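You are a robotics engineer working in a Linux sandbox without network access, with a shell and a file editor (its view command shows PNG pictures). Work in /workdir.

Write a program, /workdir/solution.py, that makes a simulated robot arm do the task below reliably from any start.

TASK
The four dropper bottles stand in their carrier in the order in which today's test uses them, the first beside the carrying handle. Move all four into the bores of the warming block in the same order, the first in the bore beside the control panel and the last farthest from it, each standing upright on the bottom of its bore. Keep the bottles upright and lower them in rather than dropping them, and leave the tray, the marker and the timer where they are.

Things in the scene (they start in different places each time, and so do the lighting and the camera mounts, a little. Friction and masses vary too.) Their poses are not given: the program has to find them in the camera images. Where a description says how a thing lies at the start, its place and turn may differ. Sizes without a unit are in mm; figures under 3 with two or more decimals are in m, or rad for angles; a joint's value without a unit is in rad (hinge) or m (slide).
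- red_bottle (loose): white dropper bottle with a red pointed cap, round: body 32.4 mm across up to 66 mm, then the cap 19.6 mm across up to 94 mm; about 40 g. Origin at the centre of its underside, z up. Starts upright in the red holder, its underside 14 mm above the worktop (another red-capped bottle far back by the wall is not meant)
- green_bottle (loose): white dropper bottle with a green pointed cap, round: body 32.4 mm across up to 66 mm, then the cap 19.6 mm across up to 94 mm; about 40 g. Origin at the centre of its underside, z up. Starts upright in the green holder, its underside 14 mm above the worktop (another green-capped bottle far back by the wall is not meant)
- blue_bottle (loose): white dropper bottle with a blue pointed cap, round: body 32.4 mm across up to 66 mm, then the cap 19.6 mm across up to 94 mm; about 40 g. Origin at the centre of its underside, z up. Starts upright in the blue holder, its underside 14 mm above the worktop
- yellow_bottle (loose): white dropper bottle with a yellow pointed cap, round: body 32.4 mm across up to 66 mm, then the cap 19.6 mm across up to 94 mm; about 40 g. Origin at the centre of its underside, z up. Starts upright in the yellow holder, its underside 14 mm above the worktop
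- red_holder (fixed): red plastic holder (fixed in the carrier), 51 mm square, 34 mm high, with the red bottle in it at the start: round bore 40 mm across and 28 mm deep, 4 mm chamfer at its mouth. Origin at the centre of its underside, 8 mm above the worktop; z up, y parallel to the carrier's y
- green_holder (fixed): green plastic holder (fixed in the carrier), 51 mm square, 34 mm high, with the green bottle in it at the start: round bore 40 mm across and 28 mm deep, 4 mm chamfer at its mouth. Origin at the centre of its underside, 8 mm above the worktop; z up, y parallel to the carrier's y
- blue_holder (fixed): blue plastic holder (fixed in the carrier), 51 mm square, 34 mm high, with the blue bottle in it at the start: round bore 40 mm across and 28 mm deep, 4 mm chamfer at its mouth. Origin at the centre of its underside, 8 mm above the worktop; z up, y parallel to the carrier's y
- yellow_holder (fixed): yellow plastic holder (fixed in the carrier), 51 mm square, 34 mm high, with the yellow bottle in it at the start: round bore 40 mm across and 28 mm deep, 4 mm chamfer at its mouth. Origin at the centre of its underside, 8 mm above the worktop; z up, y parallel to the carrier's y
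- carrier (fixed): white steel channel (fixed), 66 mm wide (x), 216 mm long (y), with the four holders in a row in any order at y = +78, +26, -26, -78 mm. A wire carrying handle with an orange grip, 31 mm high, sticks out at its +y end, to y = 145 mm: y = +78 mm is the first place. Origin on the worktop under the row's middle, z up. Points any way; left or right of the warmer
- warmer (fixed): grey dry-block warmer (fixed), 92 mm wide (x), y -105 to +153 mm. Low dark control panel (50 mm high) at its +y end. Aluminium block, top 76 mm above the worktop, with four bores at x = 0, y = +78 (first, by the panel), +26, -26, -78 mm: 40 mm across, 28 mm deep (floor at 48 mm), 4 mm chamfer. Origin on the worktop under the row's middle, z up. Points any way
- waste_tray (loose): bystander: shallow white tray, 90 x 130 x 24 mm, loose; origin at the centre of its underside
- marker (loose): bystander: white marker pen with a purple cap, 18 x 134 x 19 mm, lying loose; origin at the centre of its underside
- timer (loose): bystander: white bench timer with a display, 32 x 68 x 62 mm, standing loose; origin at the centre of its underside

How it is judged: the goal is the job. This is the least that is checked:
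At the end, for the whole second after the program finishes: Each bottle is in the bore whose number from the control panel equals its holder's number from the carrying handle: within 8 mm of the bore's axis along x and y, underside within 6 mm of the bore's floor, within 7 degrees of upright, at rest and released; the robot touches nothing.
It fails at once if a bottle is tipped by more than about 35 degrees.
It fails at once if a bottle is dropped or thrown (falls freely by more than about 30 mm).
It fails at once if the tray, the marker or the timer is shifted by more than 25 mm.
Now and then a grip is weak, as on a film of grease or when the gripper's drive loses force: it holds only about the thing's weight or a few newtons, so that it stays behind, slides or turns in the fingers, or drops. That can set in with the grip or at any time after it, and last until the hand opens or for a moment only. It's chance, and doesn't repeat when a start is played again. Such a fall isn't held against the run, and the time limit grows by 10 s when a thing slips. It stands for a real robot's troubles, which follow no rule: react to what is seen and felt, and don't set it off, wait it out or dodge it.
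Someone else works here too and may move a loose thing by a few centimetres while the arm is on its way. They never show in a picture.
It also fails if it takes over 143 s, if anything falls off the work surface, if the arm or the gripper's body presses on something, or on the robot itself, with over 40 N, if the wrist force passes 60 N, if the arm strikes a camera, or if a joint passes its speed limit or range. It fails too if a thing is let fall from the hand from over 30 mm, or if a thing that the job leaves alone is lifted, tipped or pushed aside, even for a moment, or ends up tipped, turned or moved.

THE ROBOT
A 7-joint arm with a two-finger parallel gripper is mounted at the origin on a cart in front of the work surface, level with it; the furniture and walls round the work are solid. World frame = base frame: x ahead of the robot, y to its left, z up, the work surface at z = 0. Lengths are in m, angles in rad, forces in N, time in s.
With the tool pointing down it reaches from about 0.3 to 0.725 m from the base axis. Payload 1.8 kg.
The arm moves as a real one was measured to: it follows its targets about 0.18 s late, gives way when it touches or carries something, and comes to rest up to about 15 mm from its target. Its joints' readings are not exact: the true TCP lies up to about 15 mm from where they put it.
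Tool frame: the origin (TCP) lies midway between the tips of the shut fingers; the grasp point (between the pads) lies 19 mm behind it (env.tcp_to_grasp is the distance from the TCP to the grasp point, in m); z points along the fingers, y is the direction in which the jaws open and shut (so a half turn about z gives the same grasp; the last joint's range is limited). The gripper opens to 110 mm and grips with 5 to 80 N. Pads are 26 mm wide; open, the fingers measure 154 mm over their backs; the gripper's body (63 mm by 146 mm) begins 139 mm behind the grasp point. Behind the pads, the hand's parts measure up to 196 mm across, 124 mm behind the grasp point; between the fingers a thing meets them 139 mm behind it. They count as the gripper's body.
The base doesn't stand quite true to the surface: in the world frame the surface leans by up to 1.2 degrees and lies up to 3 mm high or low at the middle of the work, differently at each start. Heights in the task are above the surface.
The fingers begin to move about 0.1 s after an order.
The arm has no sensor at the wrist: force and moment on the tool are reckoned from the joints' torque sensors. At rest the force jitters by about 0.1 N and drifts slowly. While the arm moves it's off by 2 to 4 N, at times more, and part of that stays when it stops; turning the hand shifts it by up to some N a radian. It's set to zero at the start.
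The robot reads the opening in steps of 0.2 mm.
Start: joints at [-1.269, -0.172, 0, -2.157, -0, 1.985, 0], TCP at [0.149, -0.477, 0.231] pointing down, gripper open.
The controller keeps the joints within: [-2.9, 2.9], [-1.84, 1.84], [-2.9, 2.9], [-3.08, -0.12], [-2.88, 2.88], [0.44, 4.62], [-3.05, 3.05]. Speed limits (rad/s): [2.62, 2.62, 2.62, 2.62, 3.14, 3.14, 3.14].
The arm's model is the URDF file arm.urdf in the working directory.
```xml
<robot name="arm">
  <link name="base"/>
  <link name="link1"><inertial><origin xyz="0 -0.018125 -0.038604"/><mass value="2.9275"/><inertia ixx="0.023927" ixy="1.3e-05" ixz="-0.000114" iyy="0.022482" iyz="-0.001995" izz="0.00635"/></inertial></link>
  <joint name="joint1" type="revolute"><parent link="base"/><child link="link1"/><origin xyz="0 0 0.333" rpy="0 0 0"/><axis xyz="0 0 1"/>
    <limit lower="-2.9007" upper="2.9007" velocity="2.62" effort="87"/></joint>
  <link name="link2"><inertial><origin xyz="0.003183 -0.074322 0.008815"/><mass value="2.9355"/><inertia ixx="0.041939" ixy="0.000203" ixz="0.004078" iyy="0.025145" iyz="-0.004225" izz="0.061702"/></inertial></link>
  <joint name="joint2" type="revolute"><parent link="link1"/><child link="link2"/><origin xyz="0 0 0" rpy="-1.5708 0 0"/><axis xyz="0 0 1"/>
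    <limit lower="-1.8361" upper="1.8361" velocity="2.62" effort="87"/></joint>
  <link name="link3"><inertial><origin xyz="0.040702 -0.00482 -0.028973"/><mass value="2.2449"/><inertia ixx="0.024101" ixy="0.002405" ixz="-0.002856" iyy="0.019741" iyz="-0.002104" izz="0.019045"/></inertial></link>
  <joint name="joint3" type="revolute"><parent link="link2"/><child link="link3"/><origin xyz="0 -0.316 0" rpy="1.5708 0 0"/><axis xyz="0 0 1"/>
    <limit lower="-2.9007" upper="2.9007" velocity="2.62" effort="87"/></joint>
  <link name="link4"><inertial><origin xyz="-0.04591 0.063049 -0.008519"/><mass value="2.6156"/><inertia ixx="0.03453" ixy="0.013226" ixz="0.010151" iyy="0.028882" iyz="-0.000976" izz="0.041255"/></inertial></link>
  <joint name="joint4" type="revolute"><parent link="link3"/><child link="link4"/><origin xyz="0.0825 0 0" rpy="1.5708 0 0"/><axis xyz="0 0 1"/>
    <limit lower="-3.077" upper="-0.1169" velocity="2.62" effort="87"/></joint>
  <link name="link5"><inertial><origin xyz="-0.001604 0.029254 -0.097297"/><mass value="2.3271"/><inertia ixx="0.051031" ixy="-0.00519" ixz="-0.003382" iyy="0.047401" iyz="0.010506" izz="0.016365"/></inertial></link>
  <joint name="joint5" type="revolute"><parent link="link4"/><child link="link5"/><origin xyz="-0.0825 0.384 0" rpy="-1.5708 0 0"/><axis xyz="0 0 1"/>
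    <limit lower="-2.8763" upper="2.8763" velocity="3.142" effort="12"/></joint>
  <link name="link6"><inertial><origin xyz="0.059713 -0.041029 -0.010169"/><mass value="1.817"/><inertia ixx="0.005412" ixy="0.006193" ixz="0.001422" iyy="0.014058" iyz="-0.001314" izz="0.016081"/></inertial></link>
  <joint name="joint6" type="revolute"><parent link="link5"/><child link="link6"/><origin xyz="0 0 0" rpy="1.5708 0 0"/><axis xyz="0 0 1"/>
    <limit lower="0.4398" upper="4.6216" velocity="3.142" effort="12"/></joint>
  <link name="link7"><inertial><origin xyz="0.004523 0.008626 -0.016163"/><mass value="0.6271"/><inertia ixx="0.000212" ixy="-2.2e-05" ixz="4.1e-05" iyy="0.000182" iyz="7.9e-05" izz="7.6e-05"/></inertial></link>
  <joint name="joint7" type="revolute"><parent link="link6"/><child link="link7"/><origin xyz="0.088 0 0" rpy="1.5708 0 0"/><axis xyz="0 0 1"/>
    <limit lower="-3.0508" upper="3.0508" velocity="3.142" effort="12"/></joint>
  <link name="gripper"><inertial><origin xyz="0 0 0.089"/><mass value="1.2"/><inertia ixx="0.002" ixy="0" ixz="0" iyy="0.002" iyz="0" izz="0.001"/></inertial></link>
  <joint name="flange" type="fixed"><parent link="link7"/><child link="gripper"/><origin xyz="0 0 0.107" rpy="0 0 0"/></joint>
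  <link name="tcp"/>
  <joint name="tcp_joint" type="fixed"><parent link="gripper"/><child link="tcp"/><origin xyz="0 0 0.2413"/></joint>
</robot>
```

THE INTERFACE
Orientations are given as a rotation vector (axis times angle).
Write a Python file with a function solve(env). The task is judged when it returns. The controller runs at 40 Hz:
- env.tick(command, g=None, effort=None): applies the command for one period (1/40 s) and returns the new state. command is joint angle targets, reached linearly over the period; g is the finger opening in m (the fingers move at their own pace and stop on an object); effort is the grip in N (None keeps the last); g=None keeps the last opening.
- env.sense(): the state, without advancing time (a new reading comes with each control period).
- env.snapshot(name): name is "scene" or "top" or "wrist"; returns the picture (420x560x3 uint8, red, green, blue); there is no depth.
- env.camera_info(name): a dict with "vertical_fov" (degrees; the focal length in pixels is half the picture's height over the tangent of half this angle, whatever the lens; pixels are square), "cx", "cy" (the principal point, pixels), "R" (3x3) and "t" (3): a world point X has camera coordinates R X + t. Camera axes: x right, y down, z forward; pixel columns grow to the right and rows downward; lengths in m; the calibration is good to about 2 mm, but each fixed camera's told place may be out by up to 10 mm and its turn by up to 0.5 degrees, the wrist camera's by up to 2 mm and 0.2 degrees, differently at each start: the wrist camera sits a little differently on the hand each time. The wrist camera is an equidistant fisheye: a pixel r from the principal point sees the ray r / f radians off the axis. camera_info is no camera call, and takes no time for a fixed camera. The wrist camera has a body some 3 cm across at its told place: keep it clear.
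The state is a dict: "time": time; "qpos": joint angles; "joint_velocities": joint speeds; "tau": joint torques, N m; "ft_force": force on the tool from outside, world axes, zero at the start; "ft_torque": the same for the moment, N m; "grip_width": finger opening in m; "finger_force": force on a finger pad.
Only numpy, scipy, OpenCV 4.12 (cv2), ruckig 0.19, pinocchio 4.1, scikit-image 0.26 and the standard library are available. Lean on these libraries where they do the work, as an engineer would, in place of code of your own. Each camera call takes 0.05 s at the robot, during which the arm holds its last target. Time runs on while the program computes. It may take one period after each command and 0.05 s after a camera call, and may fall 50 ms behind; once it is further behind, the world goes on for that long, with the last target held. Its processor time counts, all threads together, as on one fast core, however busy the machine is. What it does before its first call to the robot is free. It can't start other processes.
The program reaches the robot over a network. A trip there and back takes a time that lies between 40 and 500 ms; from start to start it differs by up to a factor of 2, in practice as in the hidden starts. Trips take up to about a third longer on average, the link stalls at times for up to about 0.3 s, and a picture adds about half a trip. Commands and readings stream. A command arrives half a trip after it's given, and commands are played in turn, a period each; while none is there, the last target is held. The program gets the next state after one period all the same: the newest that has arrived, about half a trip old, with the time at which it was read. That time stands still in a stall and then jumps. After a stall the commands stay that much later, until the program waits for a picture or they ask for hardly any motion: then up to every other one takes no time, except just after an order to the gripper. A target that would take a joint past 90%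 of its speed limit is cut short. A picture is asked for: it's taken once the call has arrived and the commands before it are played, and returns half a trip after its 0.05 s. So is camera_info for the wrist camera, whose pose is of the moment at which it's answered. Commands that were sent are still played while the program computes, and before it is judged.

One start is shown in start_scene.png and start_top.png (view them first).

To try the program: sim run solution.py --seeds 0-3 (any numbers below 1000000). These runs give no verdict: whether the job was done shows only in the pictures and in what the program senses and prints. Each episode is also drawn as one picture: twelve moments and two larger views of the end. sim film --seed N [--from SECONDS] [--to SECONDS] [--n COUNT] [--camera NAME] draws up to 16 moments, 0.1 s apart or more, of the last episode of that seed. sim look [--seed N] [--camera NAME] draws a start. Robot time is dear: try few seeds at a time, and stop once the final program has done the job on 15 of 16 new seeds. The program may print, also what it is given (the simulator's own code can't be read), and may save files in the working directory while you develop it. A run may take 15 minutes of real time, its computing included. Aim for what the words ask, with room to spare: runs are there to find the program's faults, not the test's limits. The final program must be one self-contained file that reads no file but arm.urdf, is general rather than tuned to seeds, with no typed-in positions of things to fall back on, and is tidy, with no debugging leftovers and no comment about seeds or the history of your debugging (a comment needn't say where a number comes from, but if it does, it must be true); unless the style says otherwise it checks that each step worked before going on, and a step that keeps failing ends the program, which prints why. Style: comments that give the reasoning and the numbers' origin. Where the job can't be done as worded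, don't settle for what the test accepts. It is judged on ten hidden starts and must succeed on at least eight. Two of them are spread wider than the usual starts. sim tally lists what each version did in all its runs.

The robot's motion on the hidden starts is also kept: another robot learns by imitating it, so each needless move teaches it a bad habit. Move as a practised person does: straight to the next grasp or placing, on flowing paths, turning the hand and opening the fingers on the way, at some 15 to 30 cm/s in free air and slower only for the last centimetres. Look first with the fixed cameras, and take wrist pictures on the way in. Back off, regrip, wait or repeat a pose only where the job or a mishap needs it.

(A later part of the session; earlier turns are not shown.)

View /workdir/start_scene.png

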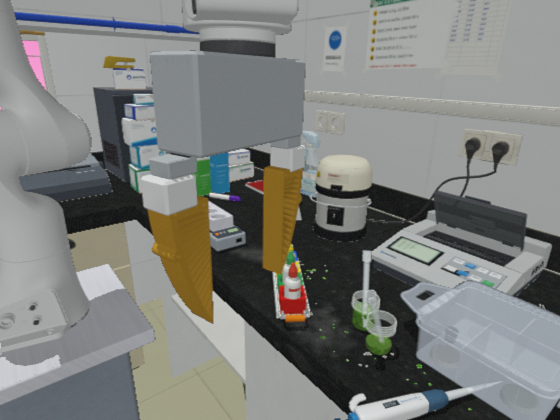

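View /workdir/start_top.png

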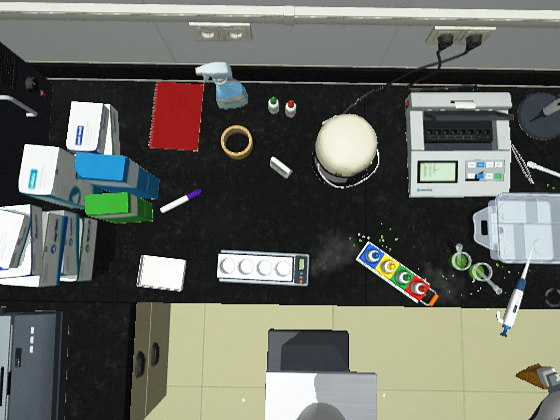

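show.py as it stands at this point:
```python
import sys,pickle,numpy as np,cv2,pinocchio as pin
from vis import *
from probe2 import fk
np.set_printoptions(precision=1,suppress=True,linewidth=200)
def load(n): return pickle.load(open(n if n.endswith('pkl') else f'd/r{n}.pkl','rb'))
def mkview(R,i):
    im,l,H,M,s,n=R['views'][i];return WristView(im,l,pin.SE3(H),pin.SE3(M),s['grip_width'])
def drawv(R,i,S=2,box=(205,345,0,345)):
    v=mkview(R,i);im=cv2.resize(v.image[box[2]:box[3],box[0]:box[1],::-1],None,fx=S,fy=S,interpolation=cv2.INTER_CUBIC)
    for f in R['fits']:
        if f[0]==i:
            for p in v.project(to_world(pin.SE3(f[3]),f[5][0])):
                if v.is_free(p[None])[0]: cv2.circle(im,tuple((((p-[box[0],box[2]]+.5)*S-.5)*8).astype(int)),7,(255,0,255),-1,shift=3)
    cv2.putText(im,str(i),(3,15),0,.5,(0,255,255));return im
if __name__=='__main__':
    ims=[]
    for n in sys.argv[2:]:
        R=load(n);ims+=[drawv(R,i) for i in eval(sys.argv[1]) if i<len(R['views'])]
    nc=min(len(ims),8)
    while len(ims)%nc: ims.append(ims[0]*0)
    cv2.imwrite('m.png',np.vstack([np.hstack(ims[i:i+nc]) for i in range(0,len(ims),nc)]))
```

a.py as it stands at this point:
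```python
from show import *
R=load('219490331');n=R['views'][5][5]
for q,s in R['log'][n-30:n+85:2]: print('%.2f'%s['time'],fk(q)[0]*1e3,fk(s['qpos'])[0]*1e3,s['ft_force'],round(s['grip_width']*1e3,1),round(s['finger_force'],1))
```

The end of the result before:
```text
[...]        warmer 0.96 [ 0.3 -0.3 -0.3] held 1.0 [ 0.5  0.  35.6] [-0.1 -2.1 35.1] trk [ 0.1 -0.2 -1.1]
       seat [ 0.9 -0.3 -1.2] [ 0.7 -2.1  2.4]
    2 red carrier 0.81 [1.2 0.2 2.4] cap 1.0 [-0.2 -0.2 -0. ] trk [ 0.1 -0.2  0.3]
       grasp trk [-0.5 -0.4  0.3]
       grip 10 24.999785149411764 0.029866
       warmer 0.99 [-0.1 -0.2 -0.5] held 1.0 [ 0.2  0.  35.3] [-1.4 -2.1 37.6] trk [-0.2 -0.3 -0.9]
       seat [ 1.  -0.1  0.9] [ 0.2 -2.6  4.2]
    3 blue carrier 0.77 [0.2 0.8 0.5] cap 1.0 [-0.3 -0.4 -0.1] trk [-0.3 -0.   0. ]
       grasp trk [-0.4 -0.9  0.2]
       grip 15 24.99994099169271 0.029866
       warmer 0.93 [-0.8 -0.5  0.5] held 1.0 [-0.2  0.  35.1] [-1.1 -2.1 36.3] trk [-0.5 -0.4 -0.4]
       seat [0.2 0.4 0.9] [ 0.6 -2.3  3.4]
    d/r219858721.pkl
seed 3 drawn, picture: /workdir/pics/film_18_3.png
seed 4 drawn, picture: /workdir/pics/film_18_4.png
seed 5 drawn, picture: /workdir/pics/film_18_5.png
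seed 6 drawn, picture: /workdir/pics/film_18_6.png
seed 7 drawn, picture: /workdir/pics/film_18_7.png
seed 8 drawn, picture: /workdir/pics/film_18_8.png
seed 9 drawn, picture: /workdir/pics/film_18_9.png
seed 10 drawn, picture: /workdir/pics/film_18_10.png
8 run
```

```bash
cd /workdir; cat > tr.py <<'E'
from show import *
R=load(sys.argv[1]);n=R['views'][int(sys.argv[2])][5]
for q,s in R['log'][n+int(sys.argv[3]):n+int(sys.argv[4]):int(sys.argv[5])]: print('%.2f'%s['time'],fk(q)[0]*1e3,fk(s['qpos'])[0]*1e3,s['ft_force'],round(s['grip_width']*1e3,1),round(s['finger_force'],1))
E
python tr.py 219751217 6 30 130 1; sim film --seed 5 --from 29.8 --to 32.5 --n 12 --camera wrist; python show.py "[0,1,4,5,6,7]" 219751217
```

View /workdir/pics/film_18_5.png

View /workdir/m.png

```text
30.23 [474.6 228.8  77.6] [475.3 228.2  95.6] [-0.8 -3.   1.1] 58.0 0.0
30.25 [474.6 228.8  75.1] [475.3 228.2  93.2] [-0.  -1.9  0.1] 58.0 0.0
30.28 [474.6 228.8  72.6] [475.3 228.2  90.1] [-0.5 -2.4  1.5] 58.0 0.0
30.31 [474.6 228.8  70.2] [475.3 228.2  87.6] [ 0.2 -1.3  0. ] 58.0 0.0
30.33 [474.6 228.8  67.8] [475.3 228.2  85.2] [ 1.1 -2.   0.4] 58.0 0.0
30.36 [474.6 228.8  65.6] [475.3 228.2  82.8] [ 0.7 -2.3  0.1] 58.0 0.0
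30.38 [474.6 228.8  63.7] [475.3 228.2  80.3] [ 1.6 -2.8  1.2] 58.0 0.0
30.40 [474.6 228.8  62. ] [475.3 228.2  78.7] [ 0.8 -2.9  1.8] 58.0 0.0
30.43 [474.6 228.8  60.8] [475.3 228.2  76.2] [-0.2 -2.9  0.6] 58.0 0.0
30.46 [474.6 228.8  60. ] [475.3 228.2  72.8] [ 1.  -2.4  1.1] 58.0 0.0
30.48 [474.6 228.8  59.4] [475.3 228.2  70.4] [ 1.1 -2.4  1.2] 58.0 0.0
30.51 [474.6 228.8  59.1] [475.3 228.2  68. ] [ 0.1 -3.3  0.1] 58.0 0.0
30.53 [474.6 228.8  59. ] [475.3 228.3  65.8] [-0.  -2.8 -0.3] 58.0 0.0
30.56 [474.6 228.8  59. ] [475.3 228.3  63.8] [ 0.5 -3.   0. ] 58.0 0.0
30.58 [474.6 228.8  59. ] [475.3 228.3  62.2] [ 0.2 -2.6  0. ] 58.0 0.0
30.59 [474.6 228.8  59. ] [475.3 228.3  61.7] [-0.  -2.4 -0.3] 58.0 0.0
30.61 [474.6 228.8  59. ] [475.3 228.3  60.9] [-0.  -3.6  0. ] 58.0 0.0
30.66 [474.6 228.8  59. ] [475.3 228.3  59.4] [-0.4 -3.6  0.4] 58.0 0.0
30.66 [474.6 228.8  59. ] [475.3 228.3  59.4] [-0.4 -3.6  0.4] 58.0 0.0
30.68 [474.6 228.8  59. ] [475.2 228.2  59.1] [-0.6 -3.1 -0. ] 58.0 0.0
30.73 [474.6 228.8  59. ] [475.1 228.2  58.9] [-0.8 -3.   0.4] 58.0 0.0
30.76 [474.6 228.8  59. ] [475.1 228.2  58.9] [-0.7 -2.8  0.3] 58.0 0.0
30.78 [474.6 228.8  59. ] [475.1 228.2  58.9] [-0.6 -2.8  0.2] 58.0 0.0
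30.81 [474.6 228.8  59. ] [475.1 228.2  58.9] [-0.7 -2.9  0.4] 54.9 0.0
30.83 [474.6 228.8  59. ] [475.1 228.2  58.9] [-0.7 -2.9  0.3] 48.8 0.0
30.86 [474.6 228.8  59. ] [475.1 228.2  58.9] [-0.7 -3.   0.3] 41.0 0.0
30.88 [474.6 228.8  59. ] [475.1 228.2  58.9] [-0.8 -2.2  0.6] 32.0 0.6
30.91 [474.6 228.8  59. ] [475.1 228.2  58.9] [-0.5 -2.9  0.7] 29.0 25.0
30.93 [474.6 228.8  59. ] [475.1 228.2  58.9] [-0.3 -3.   0.9] 29.0 25.0
30.95 [474.6 228.8  59. ] [475.1 228.2  58.9] [-0.3 -2.8  0.3] 29.0 25.0
30.98 [474.6 228.8  59.2] [475.1 228.2  58.9] [-0.3 -2.9  0.5] 29.0 25.0
31.01 [474.6 228.8  59.5] [475.1 228.2  58.9] [-0.2 -3.   0.5] 29.0 25.0
31.03 [474.6 228.8  60.2] [475.1 228.2  58.9] [-0.1 -2.9  0.5] 29.0 25.0
31.06 [474.6 228.8  61.3] [475.1 228.2  58.9] [-0.3 -2.8  0.4] 29.0 25.0
31.07 [474.6 228.8  62.9] [475.1 228.2  58.9] [-0.1 -2.8  0.4] 29.0 25.0
31.10 [474.6 228.8  65.2] [475.1 228.2  58.9] [-0.3 -2.6 -0. ] 29.9 13.6
31.13 [474.6 228.8  68.1] [475.1 228.2  58.9] [-0.4 -2.8 -0.2] 31.2 4.1
31.14 [474.6 228.8  71.6] [475.1 228.2  58.9] [-0.5 -2.7  0. ] 31.4 3.1
31.18 [474.6 228.8  75.8] [475.2 228.2  59.1] [-0.4 -2.9 -1.4] 31.6 1.9
31.21 [474.6 228.8  80.4] [475.2 228.2  59.5] [-0.4 -2.5 -1.4] 31.8 1.8
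31.23 [474.6 228.8  85.4] [475.2 228.2  60.4] [-1.2 -3.6 -1.6] 31.8 1.7
31.26 [474.6 228.8  90.7] [475.1 228.2  61.8] [-1.3 -3.9 -1. ] 31.6 1.7
31.27 [474.6 228.8  96.1] [475.1 228.2  62.5] [-1.7 -4.3 -1.6] 31.6 1.7
31.29 [474.6 228.8 101.6] [475.  228.1  64.9] [-1.6 -4.2 -2.3] 31.6 1.7
31.32 [474.6 228.8 107.1] [475.  228.1  69.1] [-0.4 -2.8 -0.5] 31.6 1.7
31.34 [474.6 228.8 112.6] [475.  228.1  71.7] [-0.2 -2.8 -1.7] 31.4 1.7
31.38 [474.6 228.8 118.1] [475.  228.1  79.3] [ 0.6 -3.1 -3.4] 31.0 1.7
31.40 [474.6 228.8 123.6] [475.  228.1  82.7] [-0.3 -4.1 -2.5] 30.5 1.6
31.43 [474.6 228.8 129.1] [475. 228.  88.] [-0.7 -3.4 -1.6] 27.5 0.0
31.45 [474.6 228.8 134.6] [475.  228.   93.6] [ 0.4 -4.9 -1.2] 17.7 6.1
31.48 [474.6 228.6 140.1] [474.9 228.  101.2] [ 0.6 -3.  -1.5] 18.1 2.3
31.50 [474.7 228.4 145. ] [474.9 228.  105. ] [-0.6 -3.3  0.4] 18.3 1.2
31.52 [474.8 228.  149.4] [474.9 227.9 108.8] [-0.8 -4.2  0.9] 17.7 1.8
31.55 [474.9 227.6 153.3] [474.8 227.9 116.3] [-1.6 -4.2 -0. ] 14.6 0.0
31.58 [475.  227.2 156.6] [474.8 227.9 123.8] [-0.4 -6.  -0.2] 7.2 0.0
31.60 [475.1 226.8 159.3] [474.8 227.9 127.5] [ 0.2 -3.7 -0.8] 5.0 0.0
31.62 [475.2 226.4 161.5] [474.7 227.8 133.1] [-0.2 -3.2 -0.7] 3.1 0.0
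31.66 [475.3 226.  163.2] [474.7 227.8 140.3] [-1.  -2.6 -0.5] 1.5 0.0
31.68 [475.3 225.8 164.3] [474.6 227.7 145.3] [-0.6 -2.   1. ] 0.9 0.0
31.71 [475.4 225.7 164.8] [474.5 227.5 149.8] [-0.6 -3.9  1.3] 0.4 0.0
31.73 [475.4 225.7 164.8] [474.5 227.2 153.7] [-0.7 -3.7  1.5] 0.4 0.0
31.76 [475.4 225.7 164.8] [474.6 226.8 157. ] [-1.1 -4.   2.2] 0.4 0.0
31.78 [475.4 225.7 164.8] [474.7 226.4 159.8] [-1.8 -3.3  1.2] 0.4 0.0
31.81 [475.4 225.7 164.8] [474.8 225.9 162. ] [-1.2 -4.   2.3] 0.4 0.0
31.83 [475.4 225.7 164.8] [474.9 225.5 163.6] [ 0.1 -3.7  2.1] 0.4 0.0
31.86 [475.4 225.7 164.8] [475.1 225.1 164.7] [-0.3 -3.6  1.5] 0.4 0.0
31.88 [475.4 225.7 164.8] [475.2 224.9 165.2] [-0.2 -3.8  0.9] 0.4 0.0
31.91 [475.4 225.7 164.8] [475.4 224.8 165.4] [-0.1 -3.3 -0.2] 0.4 0.0
31.93 [475.4 225.7 164.8] [475.5 224.6 165.4] [-0.7 -3.5 -1.2] 0.4 0.0
31.96 [475.4 225.7 164.8] [475.5 224.5 165.4] [-0.1 -3.3 -0.2] 0.4 0.0
31.98 [475.4 225.7 164.8] [475.6 224.5 165.5] [-0.  -3.5 -0.5] 0.4 0.0
32.01 [475.4 225.7 164.8] [475.7 224.4 165.5] [-0.1 -3.5 -0.3] 0.4 0.0
32.03 [475.4 225.7 164.8] [475.7 224.4 165.5] [-0.2 -3.8 -0.3] 0.4 0.0
32.04 [475.4 225.7 164.8] [475.7 224.4 165.6] [-0.1 -3.6 -0.1] 0.4 0.0
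32.06 [475.4 225.7 164.8] [475.7 224.3 165.6] [-0.3 -3.5 -0.1] 0.4 0.0
32.11 [475.4 225.7 164.8] [475.8 224.3 165.6] [-0.3 -3.7 -0.2] 0.4 0.0
32.13 [475.4 225.7 164.8] [475.8 224.3 165.6] [-0.3 -3.8 -0.1] 0.4 0.0
32.15 [475.4 225.7 164.8] [475.8 224.3 165.6] [-0.3 -3.7 -0. ] 0.4 0.0
32.17 [475.4 225.7 164.8] [475.8 224.3 165.6] [-0.3 -3.7  0. ] 0.4 0.0
32.21 [475.4 225.7 164.8] [475.8 224.3 165.6] [-0.4 -3.7 -0. ] 0.4 0.0
32.23 [475.4 225.7 164.8] [475.8 224.3 165.6] [-0.2 -3.6 -0. ] 0.4 0.0
32.26 [475.4 225.7 164.8] [475.8 224.3 165.6] [-0.2 -3.7 -0.1] 0.4 0.0
32.27 [475.4 225.7 164.8] [475.8 224.3 165.6] [-0.3 -3.6 -0.1] 0.4 0.0
32.29 [475.4 225.7 164.8] [475.8 224.3 165.6] [-0.3 -3.8 -0.1] 0.4 0.0
32.33 [475.4 225.7 164.8] [475.8 224.3 165.6] [-0.3 -3.7 -0.2] 0.4 0.0
32.36 [475.4 225.7 164.8] [475.8 224.3 165.6] [-0.4 -3.8 -0.2] 0.4 0.0
32.38 [475.4 225.7 164.8] [475.8 224.3 165.6] [-0.2 -3.8 -0.2] 0.4 0.0
32.40 [475.4 225.7 164.8] [475.8 224.3 165.6] [-0.4 -3.8 -0.2] 0.4 0.0
32.43 [475.4 225.7 164.8] [475.8 224.3 165.6] [-0.3 -3.8 -0.1] 0.4 0.0
32.46 [475.4 225.7 164.8] [475.8 224.3 165.6] [-0.3 -3.8 -0.2] 0.4 0.0
32.48 [475.4 225.7 164.8] [475.8 224.3 165.6] [-0.5 -3.8 -0.1] 0.4 0.0
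32.50 [475.4 225.7 164.8] [475.8 224.3 165.6] [-0.3 -3.8 -0.2] 0.4 0.0
32.53 [475.4 225.7 164.8] [475.8 224.3 165.6] [-0.2 -3.8  0. ] 0.4 0.0
32.55 [475.4 225.7 164.8] [475.8 224.3 165.6] [-0.3 -3.8 -0.1] 0.4 0.0
32.58 [475.4 225.7 164.8] [475.8 224.3 165.6] [-0.4 -3.8 -0.1] 0.4 0.0
32.61 [475.4 225.7 164.8] [475.8 224.3 165.6] [-0.3 -3.8 -0.1] 0.4 0.0
32.63 [475.4 225.7 164.8] [475.8 224.3 165.6] [-0.4 -3.8 -0. ] 0.4 0.0
32.66 [475.4 225.7 164.8] [475.8 224.3 165.6] [-0.4 -3.9  0. ] 0.4 0.0
32.68 [475.4 225.7 164.8] [475.8 224.3 165.6] [-0.3 -3.8 -0.1] 0.4 0.0
32.70 [475.4 225.7 164.8] [475.8 224.3 165.6] [-0.3 -3.9 -0.1] 0.4 0.0
picture: /workdir/pics/part_0_5.png
```

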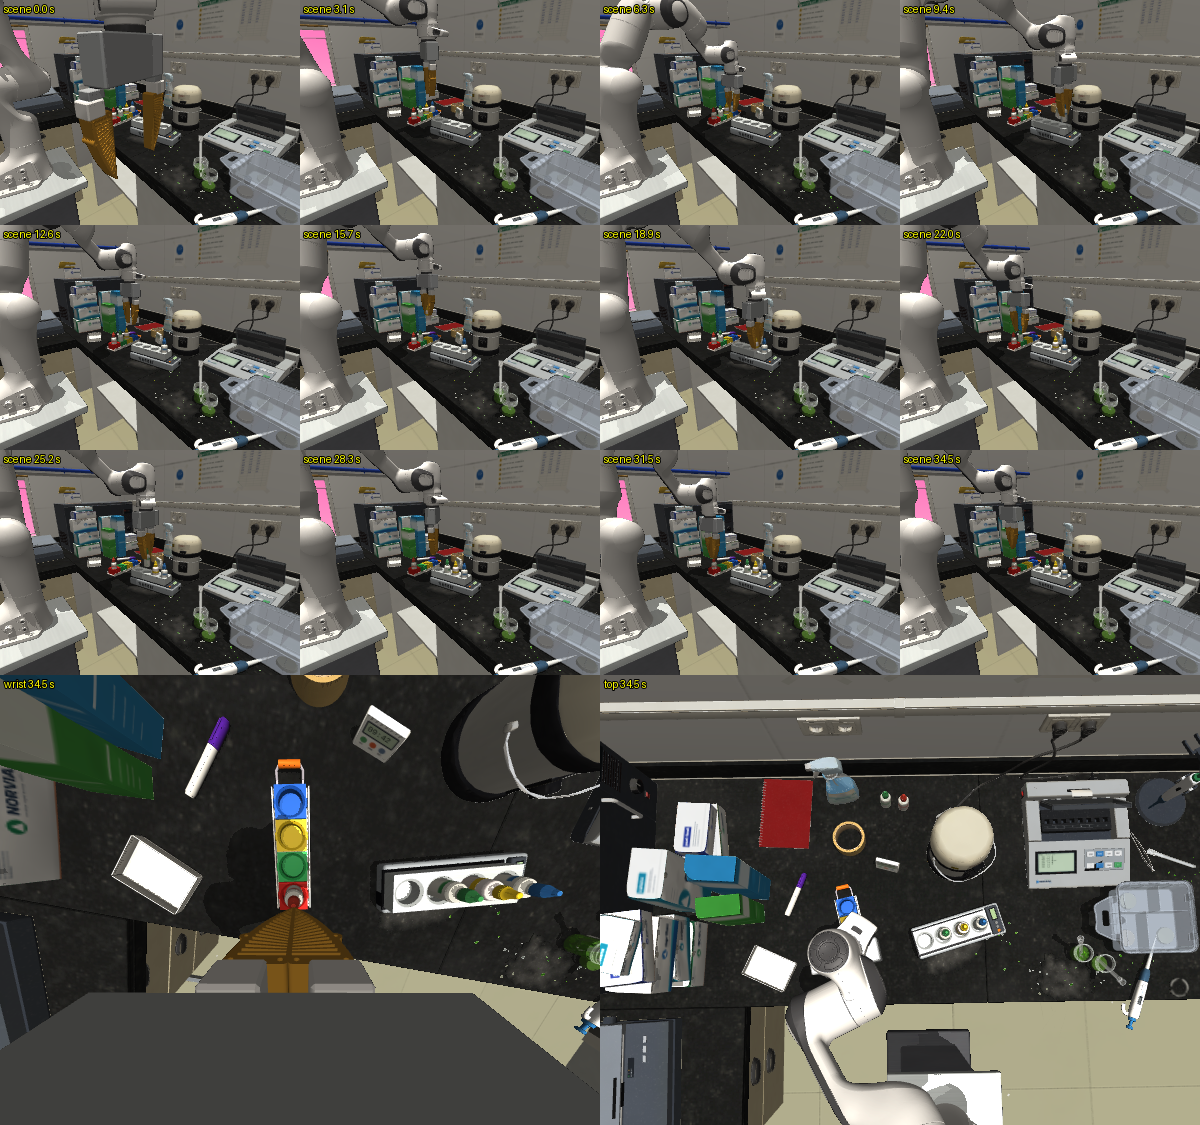

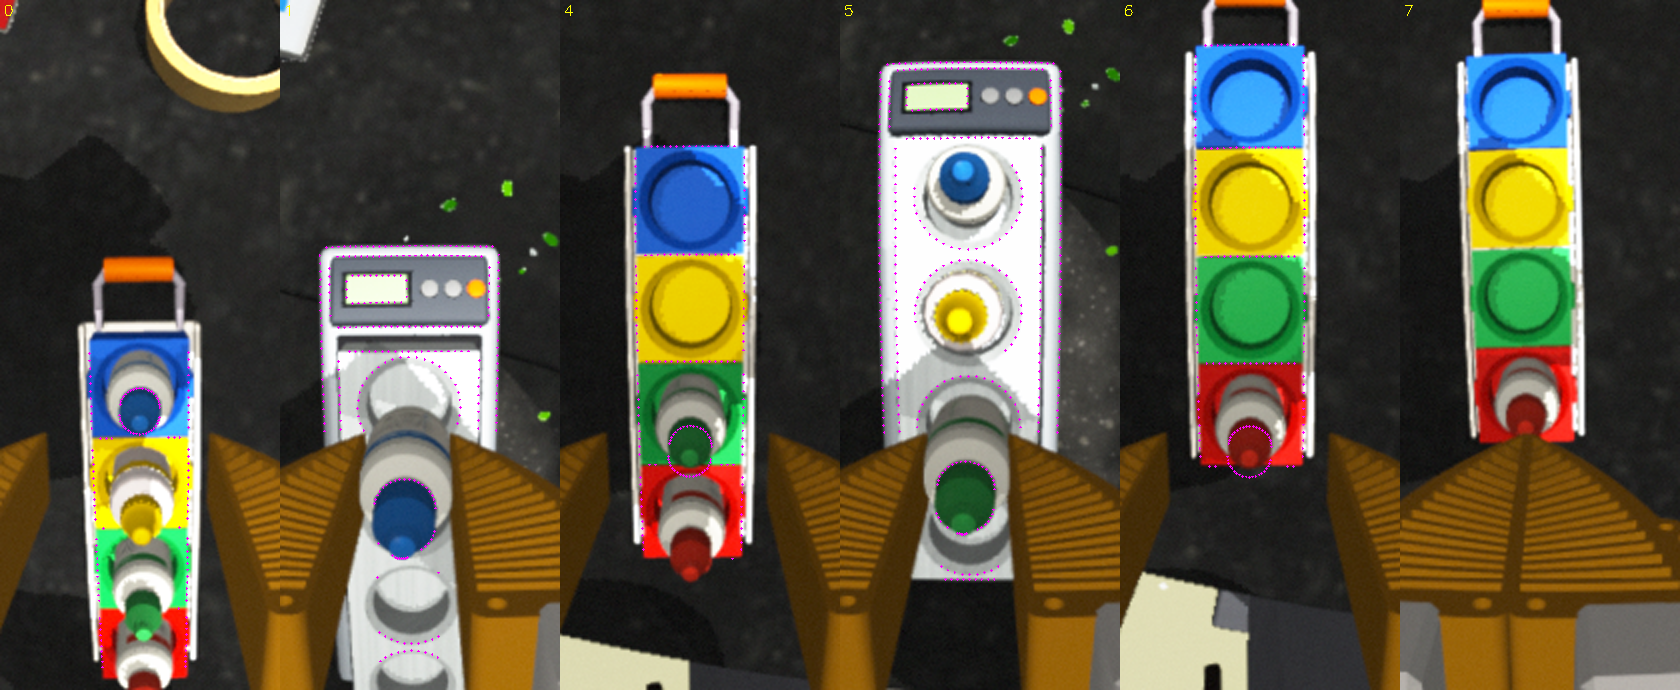

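```bash
cd /workdir; cat > scan.py <<'E'
from show import *
import glob,os
for n in sorted(glob.glob('d/r*.pkl'),key=os.path.getmtime):
    R=load(n);L=R['log'];f=np.array([s['finger_force'] for q,s in L]);w=np.array([s['grip_width'] for q,s in L])
    weak=(f<18)&(w<.0325);r=[];i=0
    while i<len(L):
        j=i
        while j<len(L) and weak[j]: j+=1
        if j-i>3:r.append((round(L[i][1]['time'],1),j-i,f[i:j].mean().round(1)))
        i=j+1
    print(n,r)
E
python scan.py; cat > a.py <<'E'
from show import *
R=load('219751217');f=[f for f in R['fits'] if f[0]==6][1];v=mkview(R,6);P=pin.SE3(f[2]);piv=.08*UP
o=cap_outline(v,P,'red',True);print(len(o.points))
S=search(v,P,o,piv,(span(.004,.001),span(.004,.001),[0.],[0.]),1.2);print(P.actInv(S).translation*1e3)
px,n,_=linearise(v,P,o,piv);print(np.c_[px,n,*edge_offsets(v,o,px,n,3)])
u=px.mean(0).astype(int);print(v.image[u[1]-14:u[1]+3,u[0]])
E
python a.py
```

```text
d/r219490331.pkl []
d/r219496364.pkl []
d/r219497805.pkl []
d/r219730878.pkl []
d/r219739132.pkl [(6.0, 162, np.float64(10.6)), (14.8, 145, np.float64(4.6))]
d/r219743182.pkl [(13.8, 4, np.float64(4.0)), (30.8, 139, np.float64(10.3))]
d/r219751217.pkl [(23.0, 6, np.float64(7.0)), (31.1, 67, np.float64(0.7))]
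d/r219855572.pkl []
d/r219858721.pkl []
d/r219860041.pkl []
d/r219864064.pkl []
24
[-0. -3.  0.]
[[279.1 225.3   1.    0.2   0.3   0.8]
 [278.7 226.9   0.9   0.4  -0.7   0.5]
 [257.9 225.4  -1.    0.1  -1.5   0.8]
 [257.7 223.7  -1.   -0.   -1.1   0.9]
 [258.3 217.4  -1.   -0.2  -0.9   0.9]
 [258.7 215.8  -0.9  -0.4  -1.    0.9]
 [259.3 214.3  -0.9  -0.5  -0.9   0.8]
 [260.2 212.9  -0.8  -0.6  -0.8   0.8]
 [261.3 211.6  -0.7  -0.7  -0.7   0.8]
 [262.5 210.6  -0.5  -0.8  -0.5   0.8]
 [263.9 209.7  -0.4  -0.9  -0.3   0.8]
 [265.5 209.1  -0.3  -1.   -0.4   0.8]
 [267.1 208.7  -0.1  -1.   -0.2   0.8]
 [268.8 208.6   0.   -1.   -0.    0.8]
 [270.5 208.7   0.2  -1.    0.    0.8]
 [272.2 209.1   0.4  -0.9   0.    0.8]
 [273.7 209.7   0.5  -0.9  -0.1   0.8]
 [275.2 210.5   0.6  -0.8   0.    0.8]
 [276.5 211.6   0.7  -0.7   0.1   0.8]
 [277.6 212.8   0.8  -0.5   0.2   0.8]
 [278.5 214.2   0.9  -0.4   0.1   0.8]
 [279.1 215.7   1.   -0.3   0.1   0.8]
 [279.5 217.3   1.   -0.1   0.    0.9]
 [279.6 218.9   1.    0.    0.2   0.9]]
[[148 144 135]
 [168 166 152]
 [175 172 160]
 [175 173 160]
 [174 171 158]
 [173 172 157]
 [175 173 162]
 [172 167 155]
 [130 108  99]
 [ 94  45  38]
 [ 87  22  16]
 [ 88  21  15]
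 [ 90  18  10]
 [115  28  14]
 [120  27  17]
 [120  27  18]
 [120  27  20]]
```

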